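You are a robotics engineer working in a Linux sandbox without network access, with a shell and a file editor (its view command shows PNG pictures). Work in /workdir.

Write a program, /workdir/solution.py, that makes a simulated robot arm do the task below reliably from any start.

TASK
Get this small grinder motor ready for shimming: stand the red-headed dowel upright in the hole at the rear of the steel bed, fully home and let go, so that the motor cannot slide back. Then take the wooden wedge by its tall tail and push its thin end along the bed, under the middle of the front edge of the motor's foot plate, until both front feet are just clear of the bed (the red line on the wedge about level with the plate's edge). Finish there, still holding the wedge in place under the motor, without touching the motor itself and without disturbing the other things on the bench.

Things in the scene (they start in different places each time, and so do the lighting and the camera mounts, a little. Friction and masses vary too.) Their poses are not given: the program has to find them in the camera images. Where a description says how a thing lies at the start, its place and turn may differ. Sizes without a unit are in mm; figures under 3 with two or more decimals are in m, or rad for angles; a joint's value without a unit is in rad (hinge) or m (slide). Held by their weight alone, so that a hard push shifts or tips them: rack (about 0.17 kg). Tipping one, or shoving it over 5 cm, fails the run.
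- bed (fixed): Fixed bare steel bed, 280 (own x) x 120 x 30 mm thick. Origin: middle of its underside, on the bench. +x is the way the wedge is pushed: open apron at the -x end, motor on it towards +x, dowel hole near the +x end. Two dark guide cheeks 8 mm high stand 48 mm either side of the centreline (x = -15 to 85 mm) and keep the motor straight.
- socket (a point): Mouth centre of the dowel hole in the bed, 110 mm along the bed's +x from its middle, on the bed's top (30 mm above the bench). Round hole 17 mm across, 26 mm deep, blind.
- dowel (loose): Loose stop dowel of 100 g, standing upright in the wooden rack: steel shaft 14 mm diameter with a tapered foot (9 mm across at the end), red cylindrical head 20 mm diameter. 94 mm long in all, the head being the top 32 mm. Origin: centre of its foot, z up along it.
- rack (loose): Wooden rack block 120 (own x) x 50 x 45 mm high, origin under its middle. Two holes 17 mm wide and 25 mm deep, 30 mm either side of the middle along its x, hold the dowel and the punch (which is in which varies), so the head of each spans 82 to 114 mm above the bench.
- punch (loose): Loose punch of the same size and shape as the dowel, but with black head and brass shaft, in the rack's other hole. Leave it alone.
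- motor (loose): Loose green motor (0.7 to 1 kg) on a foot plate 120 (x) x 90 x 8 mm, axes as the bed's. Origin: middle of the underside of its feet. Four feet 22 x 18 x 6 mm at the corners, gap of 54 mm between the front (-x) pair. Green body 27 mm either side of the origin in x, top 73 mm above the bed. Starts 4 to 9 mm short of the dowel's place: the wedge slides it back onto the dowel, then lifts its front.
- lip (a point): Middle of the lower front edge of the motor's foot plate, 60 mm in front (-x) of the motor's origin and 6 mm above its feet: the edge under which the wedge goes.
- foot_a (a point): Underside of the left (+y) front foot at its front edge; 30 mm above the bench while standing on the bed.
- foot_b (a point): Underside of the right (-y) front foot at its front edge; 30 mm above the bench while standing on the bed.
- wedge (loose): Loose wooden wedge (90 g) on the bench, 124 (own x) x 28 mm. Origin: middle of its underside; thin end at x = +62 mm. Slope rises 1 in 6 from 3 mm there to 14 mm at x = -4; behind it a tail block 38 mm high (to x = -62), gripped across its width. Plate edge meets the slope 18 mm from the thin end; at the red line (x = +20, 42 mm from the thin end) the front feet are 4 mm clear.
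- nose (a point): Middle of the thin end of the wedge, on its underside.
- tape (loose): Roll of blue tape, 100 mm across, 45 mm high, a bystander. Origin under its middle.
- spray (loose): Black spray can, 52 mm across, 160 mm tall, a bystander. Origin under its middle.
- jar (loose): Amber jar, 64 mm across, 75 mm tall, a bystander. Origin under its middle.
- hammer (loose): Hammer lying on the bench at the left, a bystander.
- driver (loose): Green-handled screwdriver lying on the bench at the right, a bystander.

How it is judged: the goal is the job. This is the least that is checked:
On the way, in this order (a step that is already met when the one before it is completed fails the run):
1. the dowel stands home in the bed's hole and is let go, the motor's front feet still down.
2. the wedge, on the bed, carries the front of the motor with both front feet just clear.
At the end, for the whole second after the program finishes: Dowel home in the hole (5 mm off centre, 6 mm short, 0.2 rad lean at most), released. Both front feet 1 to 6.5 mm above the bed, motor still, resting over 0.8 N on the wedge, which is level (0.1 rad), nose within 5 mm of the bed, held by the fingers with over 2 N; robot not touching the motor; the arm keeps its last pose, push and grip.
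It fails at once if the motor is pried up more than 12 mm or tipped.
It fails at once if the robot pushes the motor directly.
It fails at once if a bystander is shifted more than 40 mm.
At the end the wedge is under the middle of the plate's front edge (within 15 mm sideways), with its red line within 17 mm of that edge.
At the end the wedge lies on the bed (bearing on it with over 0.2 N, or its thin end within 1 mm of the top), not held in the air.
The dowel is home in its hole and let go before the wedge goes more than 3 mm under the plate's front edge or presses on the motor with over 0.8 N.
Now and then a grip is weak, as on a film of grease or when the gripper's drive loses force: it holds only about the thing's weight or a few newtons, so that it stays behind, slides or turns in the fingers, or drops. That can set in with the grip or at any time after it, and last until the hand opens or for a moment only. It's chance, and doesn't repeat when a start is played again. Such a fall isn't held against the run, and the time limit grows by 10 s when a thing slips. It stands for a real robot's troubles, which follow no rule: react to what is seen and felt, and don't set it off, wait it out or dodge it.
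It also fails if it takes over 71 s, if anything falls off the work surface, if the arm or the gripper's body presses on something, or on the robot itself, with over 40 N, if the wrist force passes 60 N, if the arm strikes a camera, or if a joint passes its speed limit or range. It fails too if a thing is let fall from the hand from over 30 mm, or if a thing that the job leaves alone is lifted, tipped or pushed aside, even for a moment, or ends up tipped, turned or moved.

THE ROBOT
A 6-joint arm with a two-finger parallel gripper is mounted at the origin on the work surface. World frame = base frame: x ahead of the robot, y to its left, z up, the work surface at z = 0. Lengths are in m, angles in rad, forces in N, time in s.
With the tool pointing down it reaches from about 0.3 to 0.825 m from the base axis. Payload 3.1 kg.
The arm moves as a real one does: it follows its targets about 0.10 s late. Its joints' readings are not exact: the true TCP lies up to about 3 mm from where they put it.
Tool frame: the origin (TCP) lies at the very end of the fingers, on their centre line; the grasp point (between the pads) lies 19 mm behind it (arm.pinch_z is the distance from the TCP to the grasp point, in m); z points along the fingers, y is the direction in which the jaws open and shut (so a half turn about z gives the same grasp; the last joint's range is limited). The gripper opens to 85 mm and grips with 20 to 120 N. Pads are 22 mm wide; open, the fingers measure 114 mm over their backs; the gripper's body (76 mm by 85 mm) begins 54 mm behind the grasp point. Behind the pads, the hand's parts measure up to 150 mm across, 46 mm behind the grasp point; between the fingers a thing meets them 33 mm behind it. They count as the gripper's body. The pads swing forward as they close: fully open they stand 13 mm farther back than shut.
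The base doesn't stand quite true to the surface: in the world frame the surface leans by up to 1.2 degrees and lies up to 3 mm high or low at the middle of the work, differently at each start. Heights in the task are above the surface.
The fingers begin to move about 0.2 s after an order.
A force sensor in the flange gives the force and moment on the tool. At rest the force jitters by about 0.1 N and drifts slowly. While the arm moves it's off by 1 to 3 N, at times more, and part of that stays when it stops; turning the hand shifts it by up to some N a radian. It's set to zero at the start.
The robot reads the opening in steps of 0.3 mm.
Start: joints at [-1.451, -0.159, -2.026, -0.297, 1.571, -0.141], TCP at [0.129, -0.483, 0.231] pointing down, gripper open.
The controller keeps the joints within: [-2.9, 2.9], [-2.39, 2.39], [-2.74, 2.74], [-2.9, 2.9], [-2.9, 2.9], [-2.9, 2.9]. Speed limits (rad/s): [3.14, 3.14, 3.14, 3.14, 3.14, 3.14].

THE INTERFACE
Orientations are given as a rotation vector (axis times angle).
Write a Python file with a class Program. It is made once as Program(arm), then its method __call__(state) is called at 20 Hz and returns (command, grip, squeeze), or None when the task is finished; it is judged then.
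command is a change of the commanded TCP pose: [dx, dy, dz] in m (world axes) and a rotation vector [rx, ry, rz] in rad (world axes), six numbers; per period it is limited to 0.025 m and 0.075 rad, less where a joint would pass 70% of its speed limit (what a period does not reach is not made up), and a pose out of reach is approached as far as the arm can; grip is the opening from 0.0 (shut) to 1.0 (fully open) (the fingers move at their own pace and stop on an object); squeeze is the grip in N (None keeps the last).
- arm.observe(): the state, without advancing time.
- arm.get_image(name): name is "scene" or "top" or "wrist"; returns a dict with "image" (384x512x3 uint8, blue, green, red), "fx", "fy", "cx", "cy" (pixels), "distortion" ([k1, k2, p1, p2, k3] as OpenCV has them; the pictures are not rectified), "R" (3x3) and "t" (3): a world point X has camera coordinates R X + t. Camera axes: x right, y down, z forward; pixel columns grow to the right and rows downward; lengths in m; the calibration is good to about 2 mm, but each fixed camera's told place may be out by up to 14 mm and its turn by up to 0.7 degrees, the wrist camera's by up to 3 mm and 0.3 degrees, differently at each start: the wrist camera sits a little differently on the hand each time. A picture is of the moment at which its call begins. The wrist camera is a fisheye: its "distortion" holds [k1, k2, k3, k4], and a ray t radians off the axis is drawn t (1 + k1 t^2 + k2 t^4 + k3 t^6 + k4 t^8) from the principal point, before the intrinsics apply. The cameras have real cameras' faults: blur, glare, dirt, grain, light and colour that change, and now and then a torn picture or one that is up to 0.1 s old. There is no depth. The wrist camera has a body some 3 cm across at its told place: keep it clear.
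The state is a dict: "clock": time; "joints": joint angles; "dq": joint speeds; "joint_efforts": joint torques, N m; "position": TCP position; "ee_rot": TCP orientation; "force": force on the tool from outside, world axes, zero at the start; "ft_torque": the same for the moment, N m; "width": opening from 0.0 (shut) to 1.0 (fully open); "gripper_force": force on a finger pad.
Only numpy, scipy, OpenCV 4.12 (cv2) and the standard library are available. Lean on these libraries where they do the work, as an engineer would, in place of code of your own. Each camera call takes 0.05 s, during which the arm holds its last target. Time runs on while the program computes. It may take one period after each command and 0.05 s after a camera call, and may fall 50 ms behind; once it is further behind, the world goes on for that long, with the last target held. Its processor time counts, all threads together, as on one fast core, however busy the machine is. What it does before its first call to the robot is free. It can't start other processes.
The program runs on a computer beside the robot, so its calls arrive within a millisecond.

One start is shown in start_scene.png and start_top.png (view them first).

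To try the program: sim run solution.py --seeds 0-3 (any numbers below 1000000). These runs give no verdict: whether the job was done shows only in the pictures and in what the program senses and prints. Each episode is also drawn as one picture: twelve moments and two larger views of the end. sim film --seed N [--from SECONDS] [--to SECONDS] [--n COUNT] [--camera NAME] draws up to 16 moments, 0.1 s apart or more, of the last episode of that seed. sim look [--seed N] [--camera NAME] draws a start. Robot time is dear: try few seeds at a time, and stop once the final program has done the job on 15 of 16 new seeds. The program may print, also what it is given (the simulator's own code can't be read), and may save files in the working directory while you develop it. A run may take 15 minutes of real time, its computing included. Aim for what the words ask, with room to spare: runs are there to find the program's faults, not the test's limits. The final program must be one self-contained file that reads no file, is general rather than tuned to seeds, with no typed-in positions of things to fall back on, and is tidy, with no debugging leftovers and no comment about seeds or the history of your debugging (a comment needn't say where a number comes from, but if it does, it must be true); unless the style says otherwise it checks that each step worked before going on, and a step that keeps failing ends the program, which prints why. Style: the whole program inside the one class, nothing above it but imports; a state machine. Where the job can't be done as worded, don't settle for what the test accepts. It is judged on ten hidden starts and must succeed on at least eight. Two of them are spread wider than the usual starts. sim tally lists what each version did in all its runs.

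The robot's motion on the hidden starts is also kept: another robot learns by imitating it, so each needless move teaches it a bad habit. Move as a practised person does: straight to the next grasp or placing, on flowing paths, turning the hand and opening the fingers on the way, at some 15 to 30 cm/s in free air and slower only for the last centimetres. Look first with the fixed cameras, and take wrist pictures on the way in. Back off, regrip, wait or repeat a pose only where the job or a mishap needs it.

View /workdir/start_scene.png

View /workdir/start_top.png

```bash
cd /workdir; ls -la; sim --help; sim run --help; sim look --help; sim film --help; nproc; python3 -V
```

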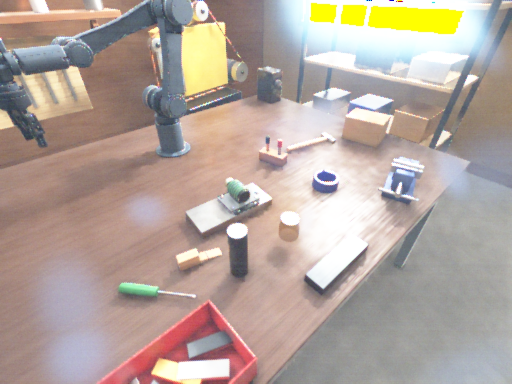

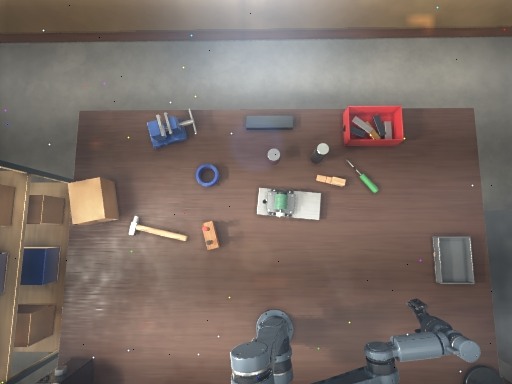

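```text
total 496
drwxr-xr-x  3 agent agent   4096 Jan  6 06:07 .
drwxr-xr-x 23 root  root    4096 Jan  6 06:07 ..
drwxr-xr-x  2 agent agent   4096 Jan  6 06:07 pics
-rw-r--r--  1 agent agent 284762 Jan  1  1970 start_scene.png
-rw-r--r--  1 agent agent 206958 Jan  1  1970 start_top.png
usage: sim [-h] {run,look,film,tally} ...

positional arguments:
  {run,look,film,tally}

options:
  -h, --help            show this help message and exit
usage: sim run [-h] [--seeds SEEDS] [--film] program

positional arguments:
  program

options:
  -h, --help     show this help message and exit
  --seeds SEEDS
  --film
usage: sim look [-h] [--seed SEED] [--camera CAMERA]

options:
  -h, --help       show this help message and exit
  --seed SEED
  --camera CAMERA
usage: sim film [-h] [--seed SEED] [--from START] [--to STOP] [--n N]
                [--camera CAMERA]

options:
  -h, --help       show this help message and exit
  --seed SEED
  --from START
  --to STOP
  --n N
  --camera CAMERA
4
Python 3.13.15
```

```bash
cd /workdir; sim look --seed 1; sim look --seed 2 --camera top; sim look --seed 1 --camera wrist; ls -la pics; sim tally; python3 -c "import cv2,scipy,numpy;print(cv2.__version__,scipy.__version__,numpy.__version__)"; pip list 2>/dev/null
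```

```text
picture: /workdir/pics/look_1.png
picture: /workdir/pics/look_2.png
picture: /workdir/pics/look_3.png
total 900
drwxr-xr-x 2 agent agent   4096 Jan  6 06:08 .
drwxr-xr-x 3 agent agent   4096 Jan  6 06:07 ..
-rw-r--r-- 1 agent agent 236754 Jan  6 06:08 look_1.png
-rw-r--r-- 1 agent agent 402011 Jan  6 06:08 look_2.png
-rw-r--r-- 1 agent agent 268871 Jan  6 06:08 look_3.png
no runs yet
4.12.0 1.16.1 2.3.5
```

View /workdir/pics/look_1.png

View /workdir/pics/look_2.png

View /workdir/pics/look_3.png

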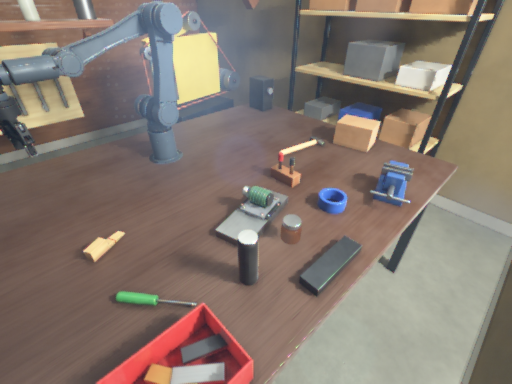

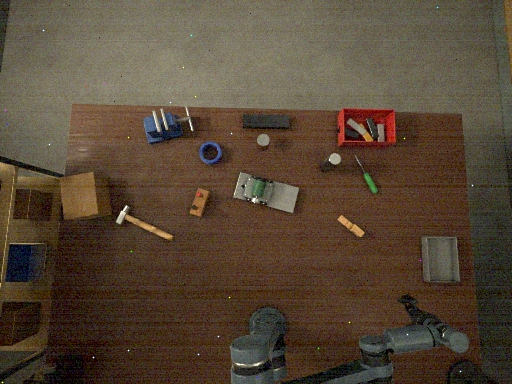

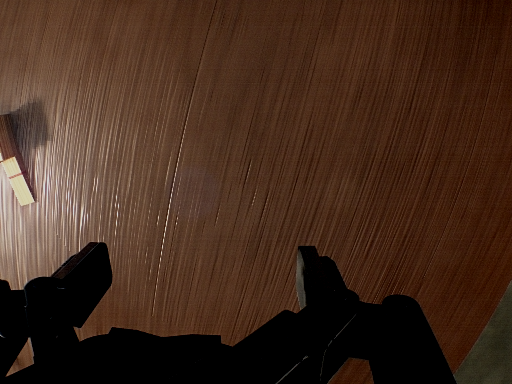

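```bash
cd /workdir; mkdir -p d dev; cat > dev/cap.py <<'E'
import numpy as np, pickle, os, glob
class Program:
    def __init__(s, arm):
        s.arm=arm
    def __call__(s, st):
        o={'st':st,'pinch':s.arm.pinch_z}
        for n in ['top','scene','wrist']:
            o[n]=[s.arm.get_image(n) for _ in range(3 if n!='wrist' else 1)]
        k=len(glob.glob('/workdir/d/start_*.pkl'))
        import hashlib
        pickle.dump(o,open('/workdir/d/start_%s.pkl'%hashlib.md5(o['top'][0]['t'].tobytes()).hexdigest()[:6],'wb'))
        print(hashlib.md5(o['top'][0]['t'].tobytes()).hexdigest()[:6], os.getcwd())
        if k<4:
            print(st, s.arm.pinch_z, [a for a in dir(s.arm) if a[0]!='_'])
            for n in ['top','scene','wrist']:
                print(n,{a:b for a,b in o[n][0].items() if a!='image'})
        return None
E
time sim run dev/cap.py --seeds 0-1; ls d pics
```

```text
seed 0: ran (1.65 s)
  peaks (forces smoothed over 0.04 s; joint_speed as a share of its limit): {'wrist_N': 0.06, 'joint_speed': 0.0}
  printed:
    24ae4c /workdir
    {'clock': 0.0, 'joints': array([-1.44992504, -0.1584942 , -2.03290611, -0.28927113,  1.57333676,
           -0.14100834]), 'dq': array([-8.77107228e-05, -1.25548928e-03, -3.49713916e-04, -4.66497273e-04,
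           -8.09128780e-04,  2.92494702e-05]), 'joint_efforts': array([-4.89925235e-02, -2.33802139e+01,  1.82732660e+01, -4.45473565e+00,
           -9.07246690e-03,  7.51457463e-03]), 'position': array([ 0.12956569, -0.47886091,  0.22604025]), 'ee_rot': array([-2.48289278,  1.90506833,  0.01287219]), 'force': array([0., 0., 0.]), 'ft_torque': array([-4.15078871e-05, -5.84029232e-04,  3.53285356e-04]), 'gripper_force': 0.0, 'width': 1.0016861826697891} 0.0187 ['PlanningError', 'get_image', 'observe', 'pinch_z']
    top {'fx': 279.4773333333333, 'fy': 279.4773333333333, 'cx': 258.60400000000004, 'cy': 194.68933333333334, 'distortion': array([0., 0., 0., 0., 0.]), 'R': array([[-0.01302494, -0.99986504, -0.0100125 ],
           [-0.99292499,  0.01411518, -0.11790135],
           [ 0.11802677,  0.008406  , -0.99297483]]), 't': array([0.05407527, 0.58305276, 1.21496947])}
    scene {'fx': 265.70666666666665, 'fy': 265.70666666666665, 'cx': 255.5, 'cy': 191.5, 'distortion': array([0.0016, 0.    , 0.    , 0.    , 0.    ]), 'R': array([[ 0.67213607,  0.74033802,  0.01151993],
           [ 0.45410217, -0.39988035, -0.79617016],
           [-0.58482845,  0.54036591, -0.60496311]]), 't': array([-0.42420189, -0.18440674,  1.31062421])}
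    wrist {'fx': 335.44000000000005, 'fy': 335.20000000000005, 'cx': 255.5, 'cy': 191.5, 'distortion': array([-0.012,  0.   ,  0.   ,  0.   ]), 'R': array([[-0.96616268, -0.25785655, -0.00629916],
           [-0.24938303,  0.92762005,  0.27808117],
           [-0.06586182,  0.27024255, -0.96053692]]), 't': array([-0.01991614,  0.43977061,  0.50975684])}
seed 1: ran (1.65 s)
  peaks (forces smoothed over 0.04 s; joint_speed as a share of its limit): {'wrist_N': 0.16, 'joint_speed': 0.0}
  printed:
    7e3a28 /workdir
    {'clock': 0.0, 'joints': array([-1.45555556, -0.15849295, -2.0329127 , -0.28927249,  1.56994139,
           -0.1409977 ]), 'dq': array([ 6.43501987e-05, -8.91401528e-04, -4.94379220e-04, -6.56519522e-06,
            7.01234330e-04,  4.34074760e-04]), 'joint_efforts': array([ 2.75013647e-01, -2.36582774e+01,  1.82354077e+01, -4.44279630e+00,
            2.67890168e-02,  1.77294150e-02]), 'position': array([ 0.12608297, -0.47967168,  0.22603566]), 'ee_rot': array([-2.47937284,  1.91345381,  0.01664363]), 'force': array([0., 0., 0.]), 'ft_torque': array([0.00676923, 0.00451256, 0.00255072]), 'gripper_force': 0.0, 'width': 1.0016861826697891} 0.0187 ['PlanningError', 'get_image', 'observe', 'pinch_z']
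    top {'fx': 279.4773333333333, 'fy': 279.4773333333333, 'cx': 258.60400000000004, 'cy': 194.68933333333334, 'distortion': array([0., 0., 0., 0., 0.]), 'R': array([[-0.01989748, -0.99977461, -0.00740345],
           [-0.99360918,  0.02059659, -0.11098011],
           [ 0.11110758,  0.00514791, -0.99379505]]), 't': array([0.08292091, 0.56885515, 1.23415052])}
    scene {'fx': 265.70666666666665, 'fy': 265.70666666666665, 'cx': 255.5, 'cy': 191.5, 'distortion': array([0.0016, 0.    , 0.    , 0.    , 0.    ]), 'R': array([[ 0.68519794,  0.72835596, -0.00117656],
           [ 0.4165014 , -0.39314618, -0.81973329],
           [-0.59752018,  0.56118952, -0.57274423]]), 't': array([-0.43929011, -0.17673553,  1.29995079])}
    wrist {'fx': 335.44000000000005, 'fy': 335.20000000000005, 'cx': 255.5, 'cy': 191.5, 'distortion': array([-0.012,  0.   ,  0.   ,  0.   ]), 'R': array([[-0.96760888, -0.25243709, -0.00292867],
           [-0.24323698,  0.92911267,  0.27854161],
           [-0.06759317,  0.27023169, -0.9604197 ]]), 't': array([-0.02148353,  0.43949308,  0.50993219])}
2 run
d:
start_24ae4c.pkl
start_7e3a28.pkl

pics:
look_1.png
look_2.png
look_3.png

real	0m7.012s
user	0m0.030s
sys	0m0.000s
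```

```bash
cd /workdir; sim run dev/cap.py --seeds 2-23 | grep -E "seed|workdir" | paste - - | awk '{print $2,$(NF-1)}' | tr -d : > d/idx.txt; echo -e "0 24ae4c\n1 7e3a28" >> d/idx.txt; while read s h; do mv d/start_$h.pkl d/s$s.pkl; done < d/idx.txt; ls d
cat > dev/mont.py <<'E'
import pickle,cv2,numpy as np
from scipy.spatial.transform import Rotation as Ro
def ortho(c,z,x0=0.15,x1=0.85,y0=-0.55,y1=0.55,res=0.002):
    X,Y=np.meshgrid(np.arange(x1,x0,-res),np.arange(y1,y0,-res),indexing='ij')
    P=np.stack([X,Y,0*X+z],-1)@c['R'].T+c['t']
    u=c['fx']*P[...,0]/P[...,2]+c['cx'];v=c['fy']*P[...,1]/P[...,2]+c['cy']
    return cv2.remap(c['image'],u.astype('f4'),v.astype('f4'),cv2.INTER_CUBIC)
for g in range(2):
    ims=[]
    for s in range(12*g,12*g+12):
        o=pickle.load(open(f'd/s{s}.pkl','rb'))
        im=ortho(o['top'][0],0.03);cv2.putText(im,str(s),(5,20),0,.7,(255,255,255),2);ims.append(im)
    cv2.imwrite(f'pics/m{g}.png',np.vstack([np.hstack(ims[i:i+3]) for i in range(0,12,3)]))
o=pickle.load(open('d/s0.pkl','rb'))
for s in range(4):
  o=pickle.load(open(f'd/s{s}.pkl','rb'))
  st=o['st'];Rt=Ro.from_rotvec(st['ee_rot']).as_matrix();c=o['wrist'][0]
  print(Rt.T@(-c['R'].T@c['t']-st['position']), (Rt.T@c['R'].T).round(3))
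  for n in ['top','scene']: c=o[n][0];print(-c['R'].T@c['t'])
E
python3 dev/mont.py
```

View /workdir/pics/m0.png

View /workdir/pics/m1.png

```text
idx.txt
s0.pkl
s1.pkl
s10.pkl
s11.pkl
s12.pkl
s13.pkl
s14.pkl
s15.pkl
s16.pkl
s17.pkl
s18.pkl
s19.pkl
s2.pkl
s20.pkl
s21.pkl
s22.pkl
s23.pkl
s3.pkl
s4.pkl
s5.pkl
s6.pkl
s7.pkl
s8.pkl
s9.pkl
[ 0.066117    0.02336357 -0.14221895] [[-0.001 -0.964 -0.265]
 [ 1.    -0.    -0.002]
 [ 0.002 -0.265  0.964]]
[0.43623306 0.03562505 1.27571824]
[ 1.13535122 -0.46790449  0.65094693]
[ 0.06611747  0.0233767  -0.14222263] [[-0.001 -0.964 -0.265]
 [ 1.    -0.001 -0.002]
 [ 0.002 -0.265  0.964]]
[0.42974613 0.06483245 1.29023819]
[ 1.1513581  -0.47904209  0.59914647]
[ 0.06611701  0.02336054 -0.14221999] [[-0.001 -0.964 -0.265]
 [ 1.    -0.    -0.002]
 [ 0.002 -0.265  0.964]]
[0.42225572 0.05848739 1.30114689]
[ 1.14964095 -0.45675457  0.62647848]
[ 0.06611671  0.02335713 -0.14222578] [[-0.001 -0.964 -0.265]
 [ 1.    -0.    -0.002]
 [ 0.002 -0.265  0.964]]
[0.41315216 0.05277136 1.29611977]
[ 1.14104894 -0.46532128  0.64008255]
```

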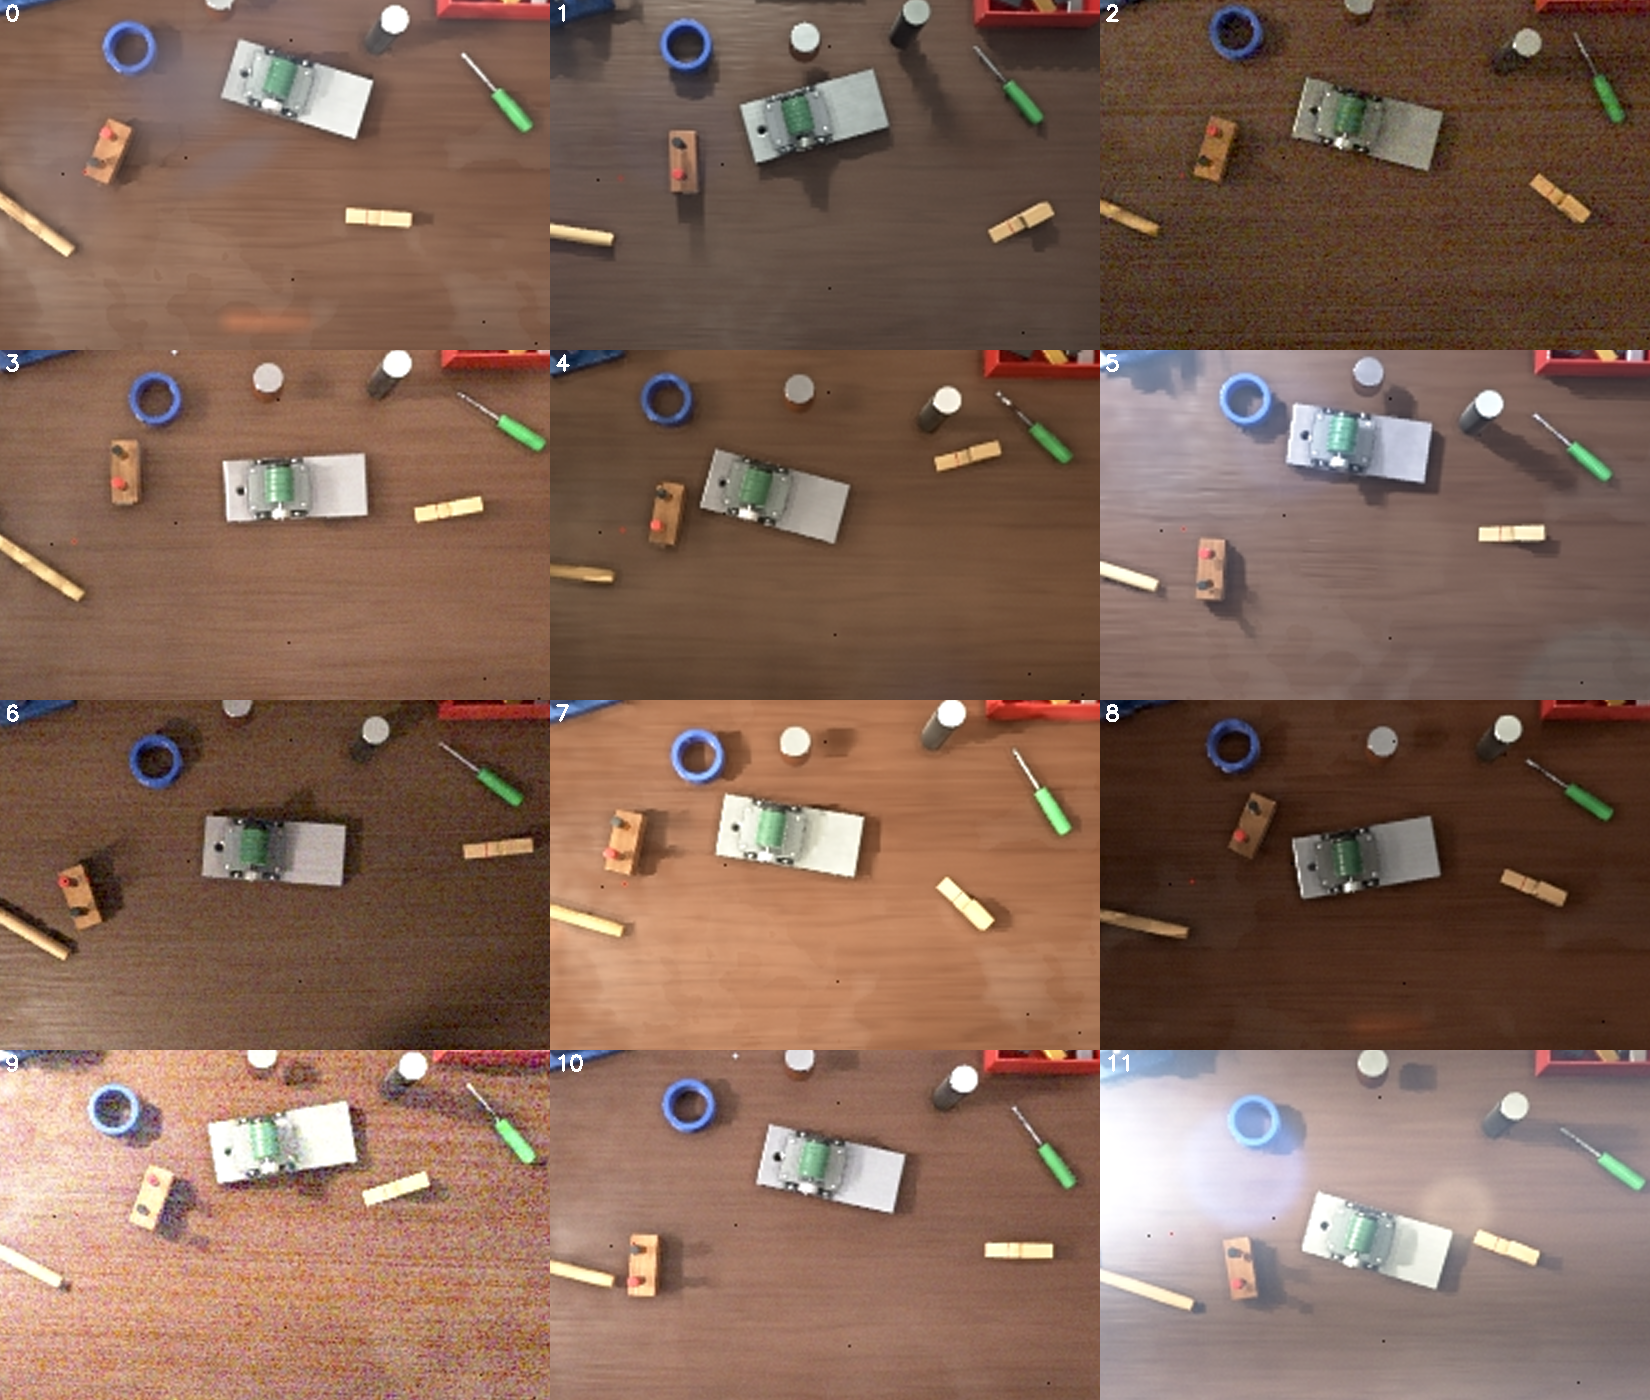

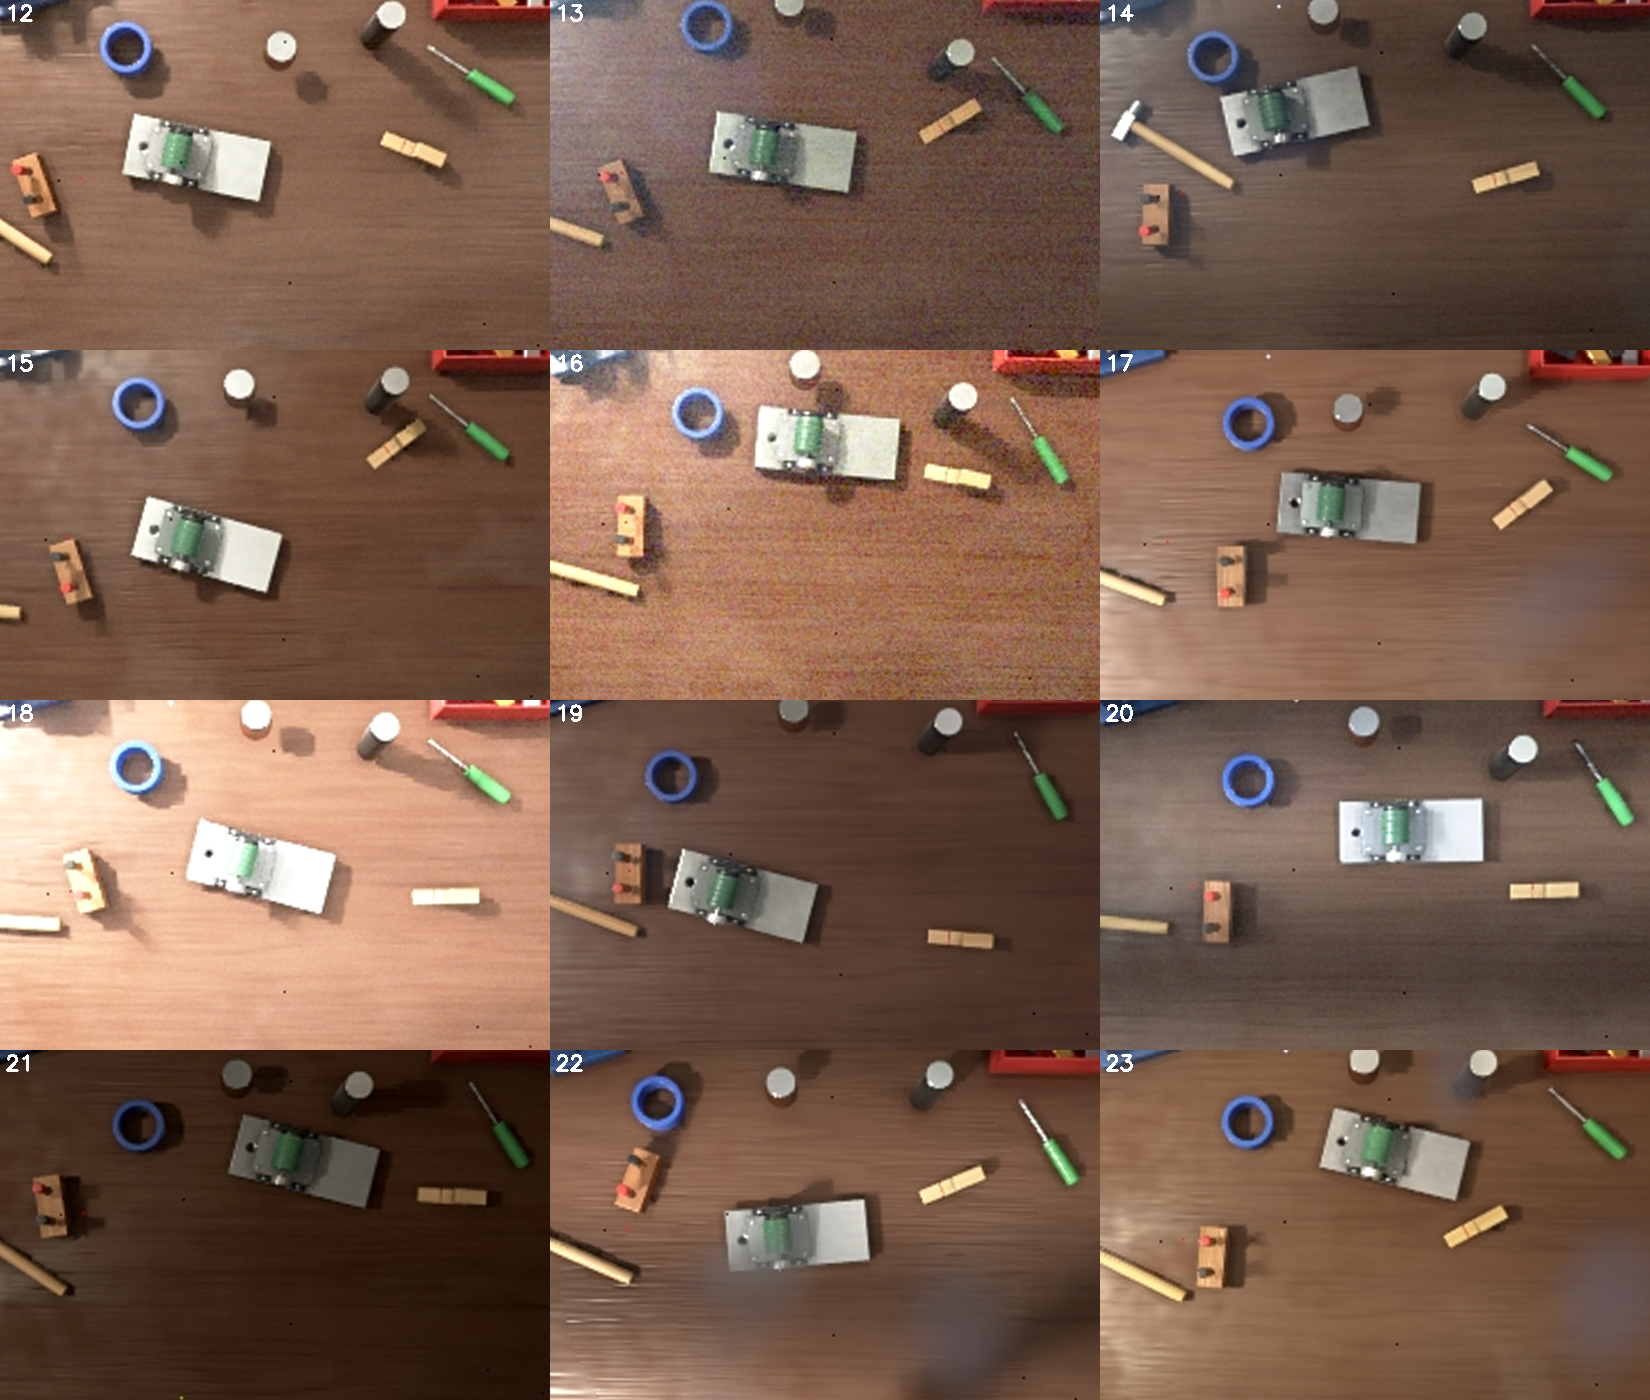

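```bash
cd /workdir; cat > dev/z.py <<'E'
import pickle,cv2,numpy as np
rows=[]
for s in [18,9,11,21,5]:
    o=pickle.load(open(f'd/s{s}.pkl','rb'))
    a=np.median([c['image'] for c in o['top']],0).astype('u1')[150:260,150:390]
    b=np.median([c['image'] for c in o['scene']],0).astype('u1')[130:270,70:340]
    rows.append(np.hstack([cv2.resize(a,(872,400),interpolation=cv2.INTER_CUBIC),cv2.resize(b,(771,400),interpolation=cv2.INTER_CUBIC)]))
cv2.imwrite('pics/z.png',np.vstack(rows))
E
python3 dev/z.py
```

View /workdir/pics/z.png

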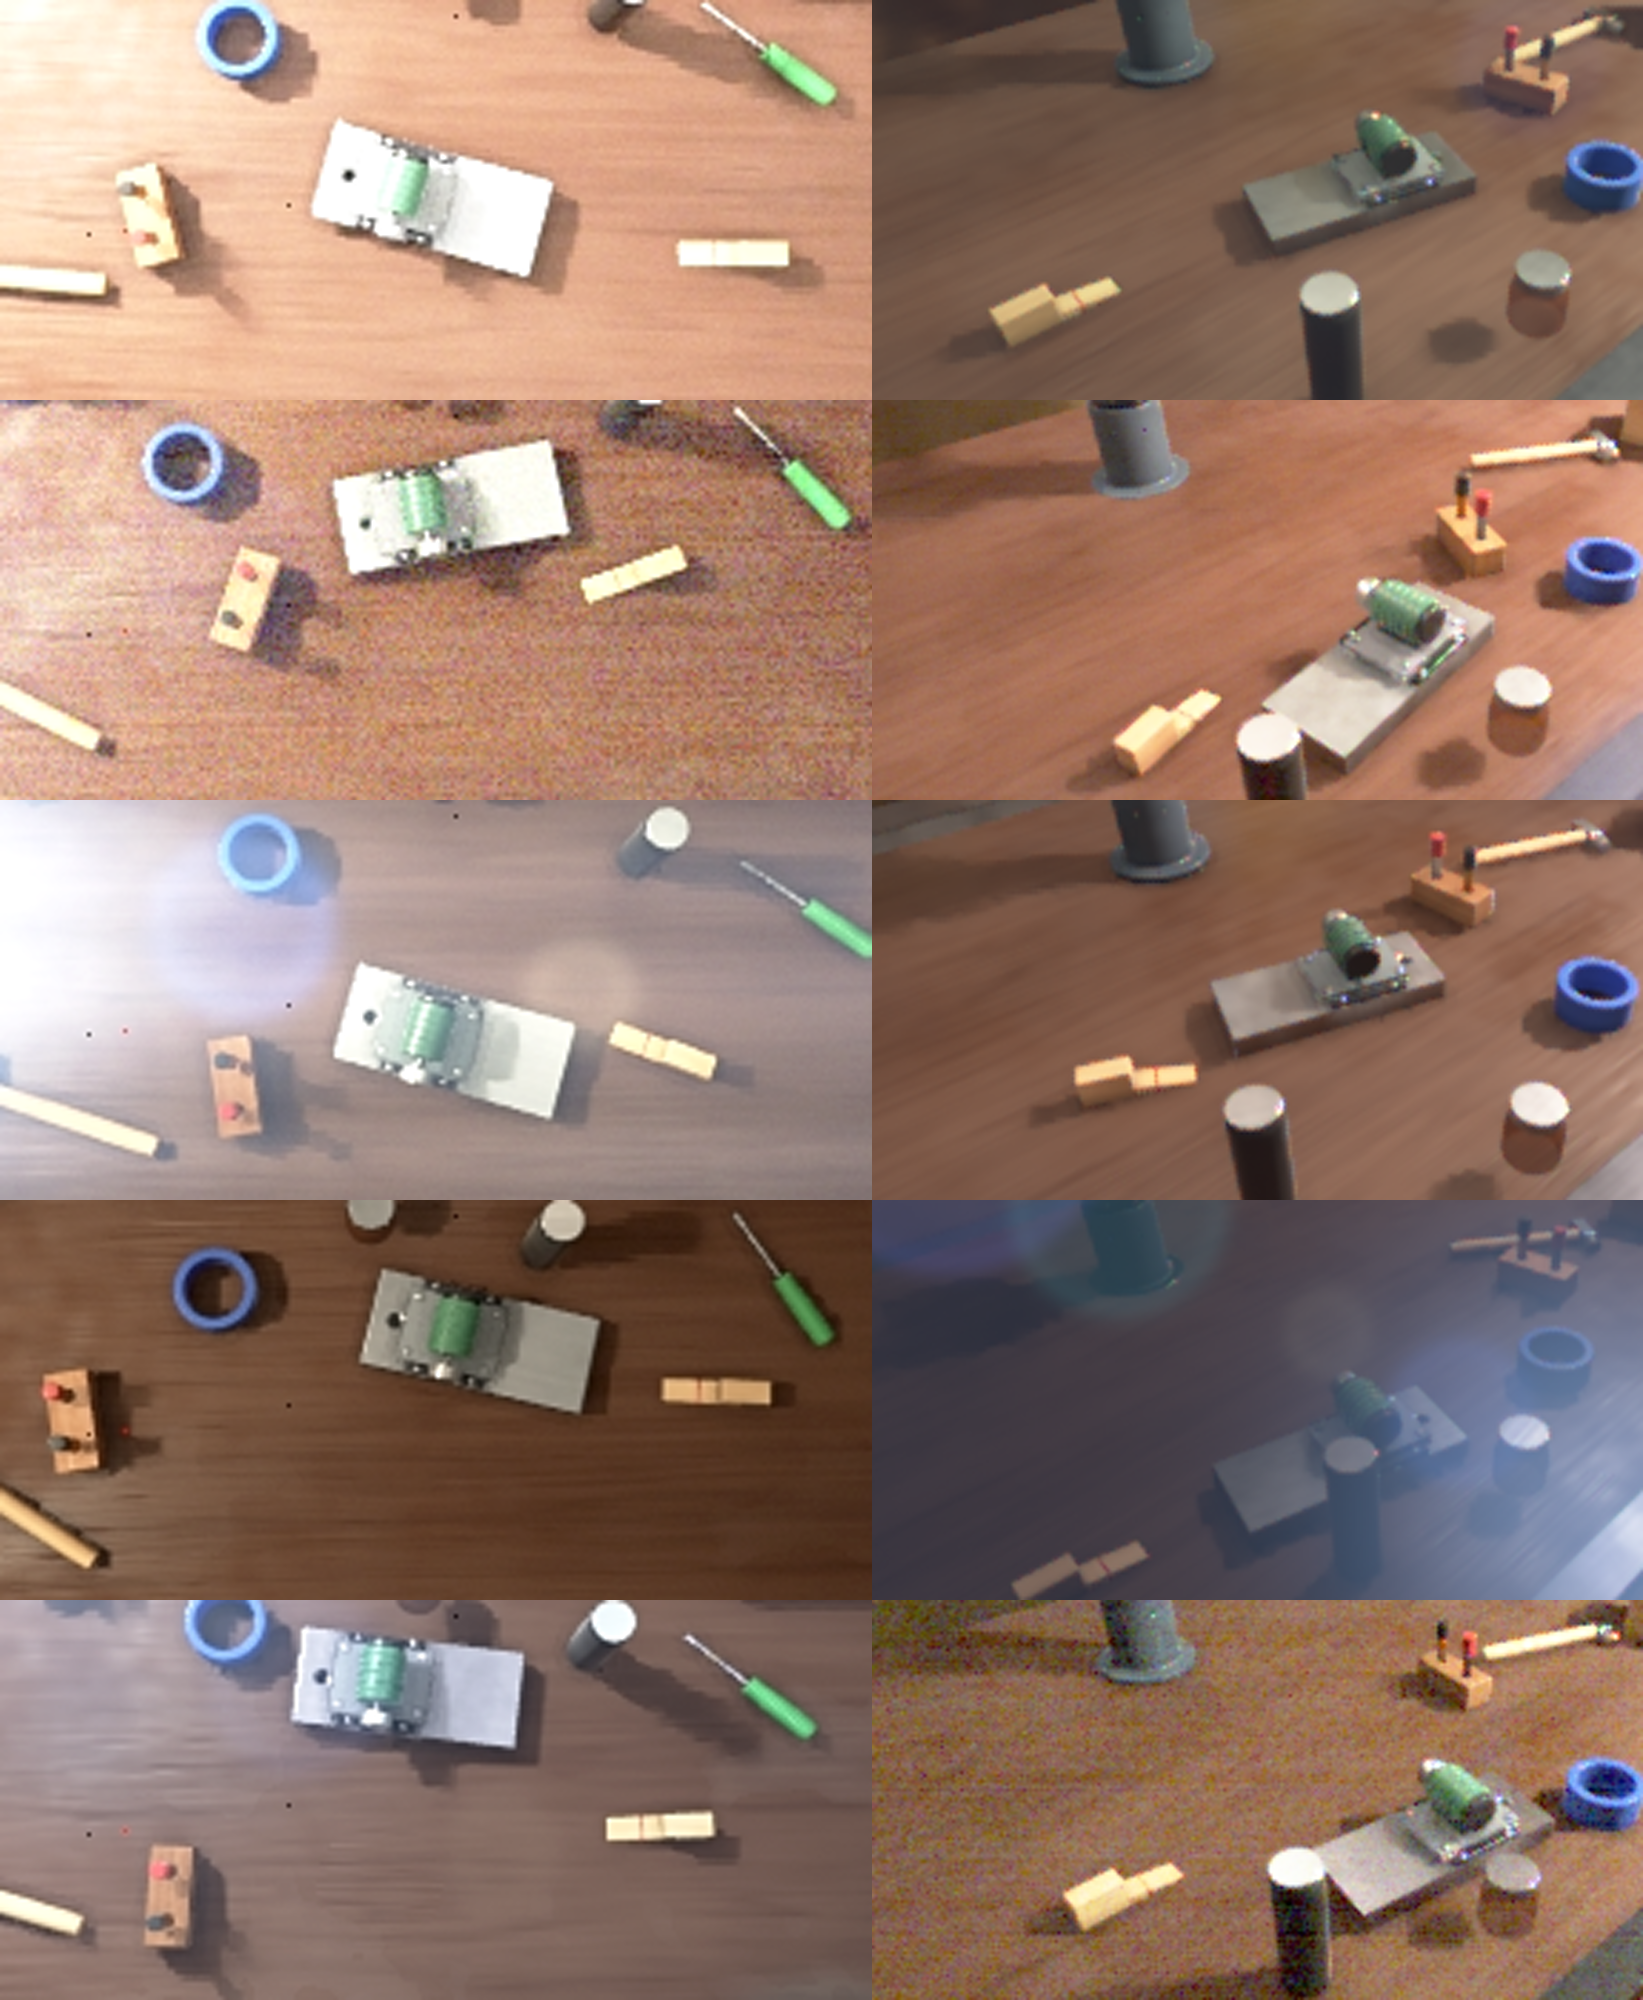

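```bash
cd /workdir; cat > dev/top.py <<'E'
import pickle,cv2,numpy as np,time
from scipy import ndimage
class V:
    def project(self, shot, X):
        P = X @ shot["R"].T.astype('f4') + shot["t"].astype('f4')
        r = np.hypot(P[..., 0], P[..., 1]) + 1e-9
        k = shot["distortion"]
        if len(k) == 4:
            t = np.arctan2(r, P[..., 2]); s = t * (1 + t*t*(k[0] + t*t*k[1])) / r
        else:
            t = r / P[..., 2]; s = t * (1 + t*t*(k[0] + t*t*k[1])) / r
        return np.stack([shot["fx"]*s*P[..., 0] + shot["cx"], shot["fy"]*s*P[..., 1] + shot["cy"]], -1).astype('f4')
    def sample(self, im, uv):
        return cv2.remap(im, uv, None, cv2.INTER_LINEAR, borderMode=cv2.BORDER_REPLICATE)
    def place(self, pts, poses):
        poses=np.atleast_2d(poses).astype('f4'); pts=pts.astype('f4')
        c, s = np.cos(poses[:, 3:]), np.sin(poses[:, 3:])
        return np.stack([poses[:, :1] + c*pts[:, 0] - s*pts[:, 1], poses[:, 1:2] + s*pts[:, 0] + c*pts[:, 1], poses[:, 2:3] + pts[:, 2]], -1)
    def side(self,a,b,off,col,n=5):
        p=np.linspace(a,b,n); return (p-off)/1e3,(p+off)/1e3,col
    def spot(self,c,r,col,ri=0):
        a=np.arange(6)*np.pi/3; u=np.stack([np.cos(a),np.sin(a),0*a],1)
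        return (c+ri*u)/1e3,(c+r*u)/1e3,col
    def __init__(s):
        GREY=(1,0,0);GREEN=(-1,2,-1);RED=(0,-1.5,1.5);DARK=(0,0,-1);PALE=(-.3,.6,.7);WOOD=(-.6,.3,1)
        d=6
        s.M={'bed':[s.side((-140,-45,30),(-140,45,30),(-d,0,0),GREY),s.side((140,-45,30),(140,45,30),(d,0,0),GREY),
              s.side((-130,60,30),(-30,60,30),(0,d,0),GREY),s.side((-130,-60,30),(-30,-60,30),(0,-d,0),GREY),
              s.spot(np.array((37,0,95)),50,GREEN,10),s.spot(np.array((110,0,30)),16,DARK)],
         'rack':[s.side((-60,-15,45),(-60,15,45),(-d,0,0),WOOD),s.side((60,-15,45),(60,15,45),(d,0,0),WOOD),
              s.side((-52,25,45),(52,25,45),(0,d,0),WOOD,8),s.side((-52,-25,45),(52,-25,45),(0,-d,0),WOOD,8),
              s.spot(np.array((30,0,108)),18,RED,2),s.spot(np.array((-30,0,108)),18,DARK,2)],
         'wedge':[s.side((-62,-7,30),(-62,7,30),(-d,0,0),PALE,3),s.side((62,-7,3),(62,7,3),(d,0,0),PALE,3),
              s.side((-55,14,30),(-10,14,30),(0,d,0),PALE),s.side((-55,-14,30),(-10,-14,30),(0,-d,0),PALE),
              s.side((2,14,12),(55,14,4),(0,d,0),PALE),s.side((2,-14,12),(55,-14,4),(0,-d,0),PALE)]}
        s.seed={'bed':(GREEN,.095,.018,(.037,0)),'rack':(WOOD,.045,.02,(0,0)),'wedge':(PALE,.02,.016,(0,0))}
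    def score(s,shot,model,poses):
        A=np.vstack([m[0] for m in model]+[m[1] for m in model]);n=len(A)//2
        W=np.vstack([np.tile(m[2],(len(m[0]),1)) for m in model]).astype('f4')
        I=s.sample(shot['f'],s.project(shot,s.place(A,poses)))
        d=np.einsum('pnc,nc->pn',I[:,:n]-I[:,n:],W)
        d=d/(np.abs(d)+25)
        sizes=np.array([len(m[0]) for m in model])
        g=np.add.reduceat(d,np.cumsum(sizes)-sizes,1)/sizes
        return .6*g.mean(1)+.4*g.min(1)
    def grid(s,c,*ax):
        return c+np.stack(np.meshgrid(*ax),-1).reshape(-1,4)
    def find(s,shot,name):
        col,z,sig,(ox,_)=s.seed[name]
        G=np.stack(np.meshgrid(np.arange(.15,.9,.005),np.arange(-.65,.65,.005),[z]),-1)[:,:,0]
        im=s.sample(shot['f'],s.project(shot,G))@np.float32(col)
        b=cv2.GaussianBlur(im,None,sig/.005)-cv2.GaussianBlur(im,None,2*sig/.005)
        pk=np.argwhere(b==cv2.dilate(b,np.ones((7,7))));pk=pk[np.argsort(-b[tuple(pk.T)])][:dict(bed=4,rack=24,wedge=14)[name]]
        res=[]
        for i,j in pk:
            o=np.linspace(-.016,.016,5)
            P=s.grid(np.r_[G[i,j,:2],0,0],o,o,[0],np.arange(36)*np.pi/18)
            P[:,0]-=ox*np.cos(P[:,3]);P[:,1]-=ox*np.sin(P[:,3])
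            sc=s.score(shot,s.M[name],P);res.append((sc.max(),P[sc.argmax()]))
        res.sort(key=lambda r:-r[0]);out=[]
        for _,p in res[:5]:
            for h in (.004,.003,.0015):
                o=np.linspace(-2*h,2*h,5);P=s.grid(p,o,o,[0],o*12);sc=s.score(shot,s.M[name],P);p=P[sc.argmax()]
            out.append((sc.max(),p))
        out.sort(key=lambda r:-r[0])
        sec=max([a for a,p in out if np.hypot(*(p-out[0][1])[:2])>.04]+[0])
        return out[0][1],out[0][0],sec
if __name__=='__main__':
    v=V();GT={}
    for k in range(24):
        o=pickle.load(open(f'd/s{k}.pkl','rb'));sh=dict(o['top'][0]);sh['f']=cv2.GaussianBlur(np.median([c['image'] for c in o['top']],0).astype('f4'),None,.6)
        t=time.time();r={n:v.find(sh,n) for n in v.M};GT[k]=r
        print(k,' | '.join('%.3f %.3f %4.0f s=%.2f/%.2f'%(p[0],p[1],np.degrees(p[3])%360,a,b) for p,a,b in r.values()),'%.2f'%(time.time()-t))
    pickle.dump(GT,open('d/top.pkl','wb'))
E
OMP_NUM_THREADS=1 python3 dev/top.py
```

```text
0 0.672 -0.042   74 s=0.78/0.24 | 0.549 0.331  338 s=0.66/0.45 | 0.417 -0.211  260 s=0.66/0.64 0.19
1 0.620 0.022  106 s=0.76/0.18 | 0.527 0.282  181 s=0.69/0.40 | 0.407 -0.397  287 s=0.61/0.61 0.19
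2 0.602 0.018   76 s=0.71/0.22 | 0.552 0.321  341 s=0.66/0.40 | 0.454 -0.374  240 s=0.66/0.57 0.19
3 0.575 -0.040   93 s=0.79/0.22 | 0.606 0.300  185 s=0.64/0.46 | 0.888 -0.468   24 s=0.59/0.55 0.20
4 0.558 0.101   76 s=0.74/0.18 | 0.525 0.315  169 s=0.64/0.37 | 0.887 -0.425  238 s=0.55/0.54 0.19
5 0.664 0.034   82 s=0.79/0.24 | 0.411 0.329  355 s=0.66/0.43 | 0.484 -0.277  278 s=0.68/0.55 0.19
6 0.549 0.004   86 s=0.76/0.22 | 0.456 0.388   22 s=0.66/0.30 | 0.376 0.481  229 s=0.63/0.57 0.19
7 0.579 0.072   82 s=0.78/0.21 | 0.565 0.400  165 s=0.61/0.42 | 0.443 -0.282  229 s=0.80/0.51 0.18
8 0.535 0.020  100 s=0.71/0.16 | 0.600 0.246  156 s=0.64/0.34 | 0.906 -0.433   34 s=0.54/0.51 0.19
9 0.666 -0.015   99 s=0.80/0.34 | 0.557 0.247  338 s=0.64/0.47 | 0.891 -0.526  347 s=0.62/0.60 0.18
10 0.613 -0.010   78 s=0.81/0.31 | 0.422 0.360  175 s=0.69/0.47 | 0.865 -0.451   24 s=0.57/0.55 0.18
11 0.469 -0.006   74 s=0.70/0.18 | 0.415 0.269  191 s=0.68/0.39 | 0.890 -0.428  243 s=0.57/0.54 0.19
12 0.536 0.159   78 s=0.81/0.24 | 0.480 0.474   37 s=0.45/0.44 | 0.555 -0.281  254 s=0.71/0.58 0.19
13 0.547 0.088   82 s=0.74/0.18 | 0.423 0.590   51 s=0.34/0.34 | 0.612 -0.251  302 s=0.62/0.50 0.19
14 0.628 0.162  103 s=0.74/0.17 | 0.424 0.435  175 s=0.62/0.38 | 0.501 -0.273  278 s=0.56/0.51 0.18
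15 0.462 0.139   74 s=0.80/0.23 | 0.406 0.405  193 s=0.68/0.39 | 0.665 -0.245  126 s=0.76/0.53 0.18
16 0.665 -0.003   84 s=0.77/0.27 | 0.500 0.385    2 s=0.70/0.48 | 0.607 -0.231  273 s=0.54/0.51 0.18
17 0.535 0.055   86 s=0.75/0.19 | 0.400 0.289  182 s=0.67/0.37 | 0.541 -0.299  305 s=0.69/0.58 0.18
18 0.515 0.027   76 s=0.76/0.30 | 0.865 -0.436   33 s=0.40/0.35 | 0.879 -0.518  350 s=0.58/0.57 0.21
19 0.459 0.167   76 s=0.69/0.22 | 0.500 0.391  178 s=0.56/0.33 | 0.899 -0.425   33 s=0.61/0.45 0.19
20 0.589 -0.072   91 s=0.78/0.21 | 0.871 -0.465   37 s=0.38/0.37 | 0.912 0.526   23 s=0.66/0.54 0.19
21 0.628 -0.057   77 s=0.76/0.18 | 0.537 0.446   13 s=0.66/0.34 | 0.559 -0.373  278 s=0.58/0.55 0.19
22 0.481 0.059   94 s=0.72/0.29 | 0.588 0.373  157 s=0.66/0.31 | 0.583 -0.257  299 s=0.65/0.60 0.18
23 0.641 -0.038   77 s=0.76/0.21 | 0.436 0.325  356 s=0.68/0.32 | 0.500 -0.203  296 s=0.73/0.54 0.19
```

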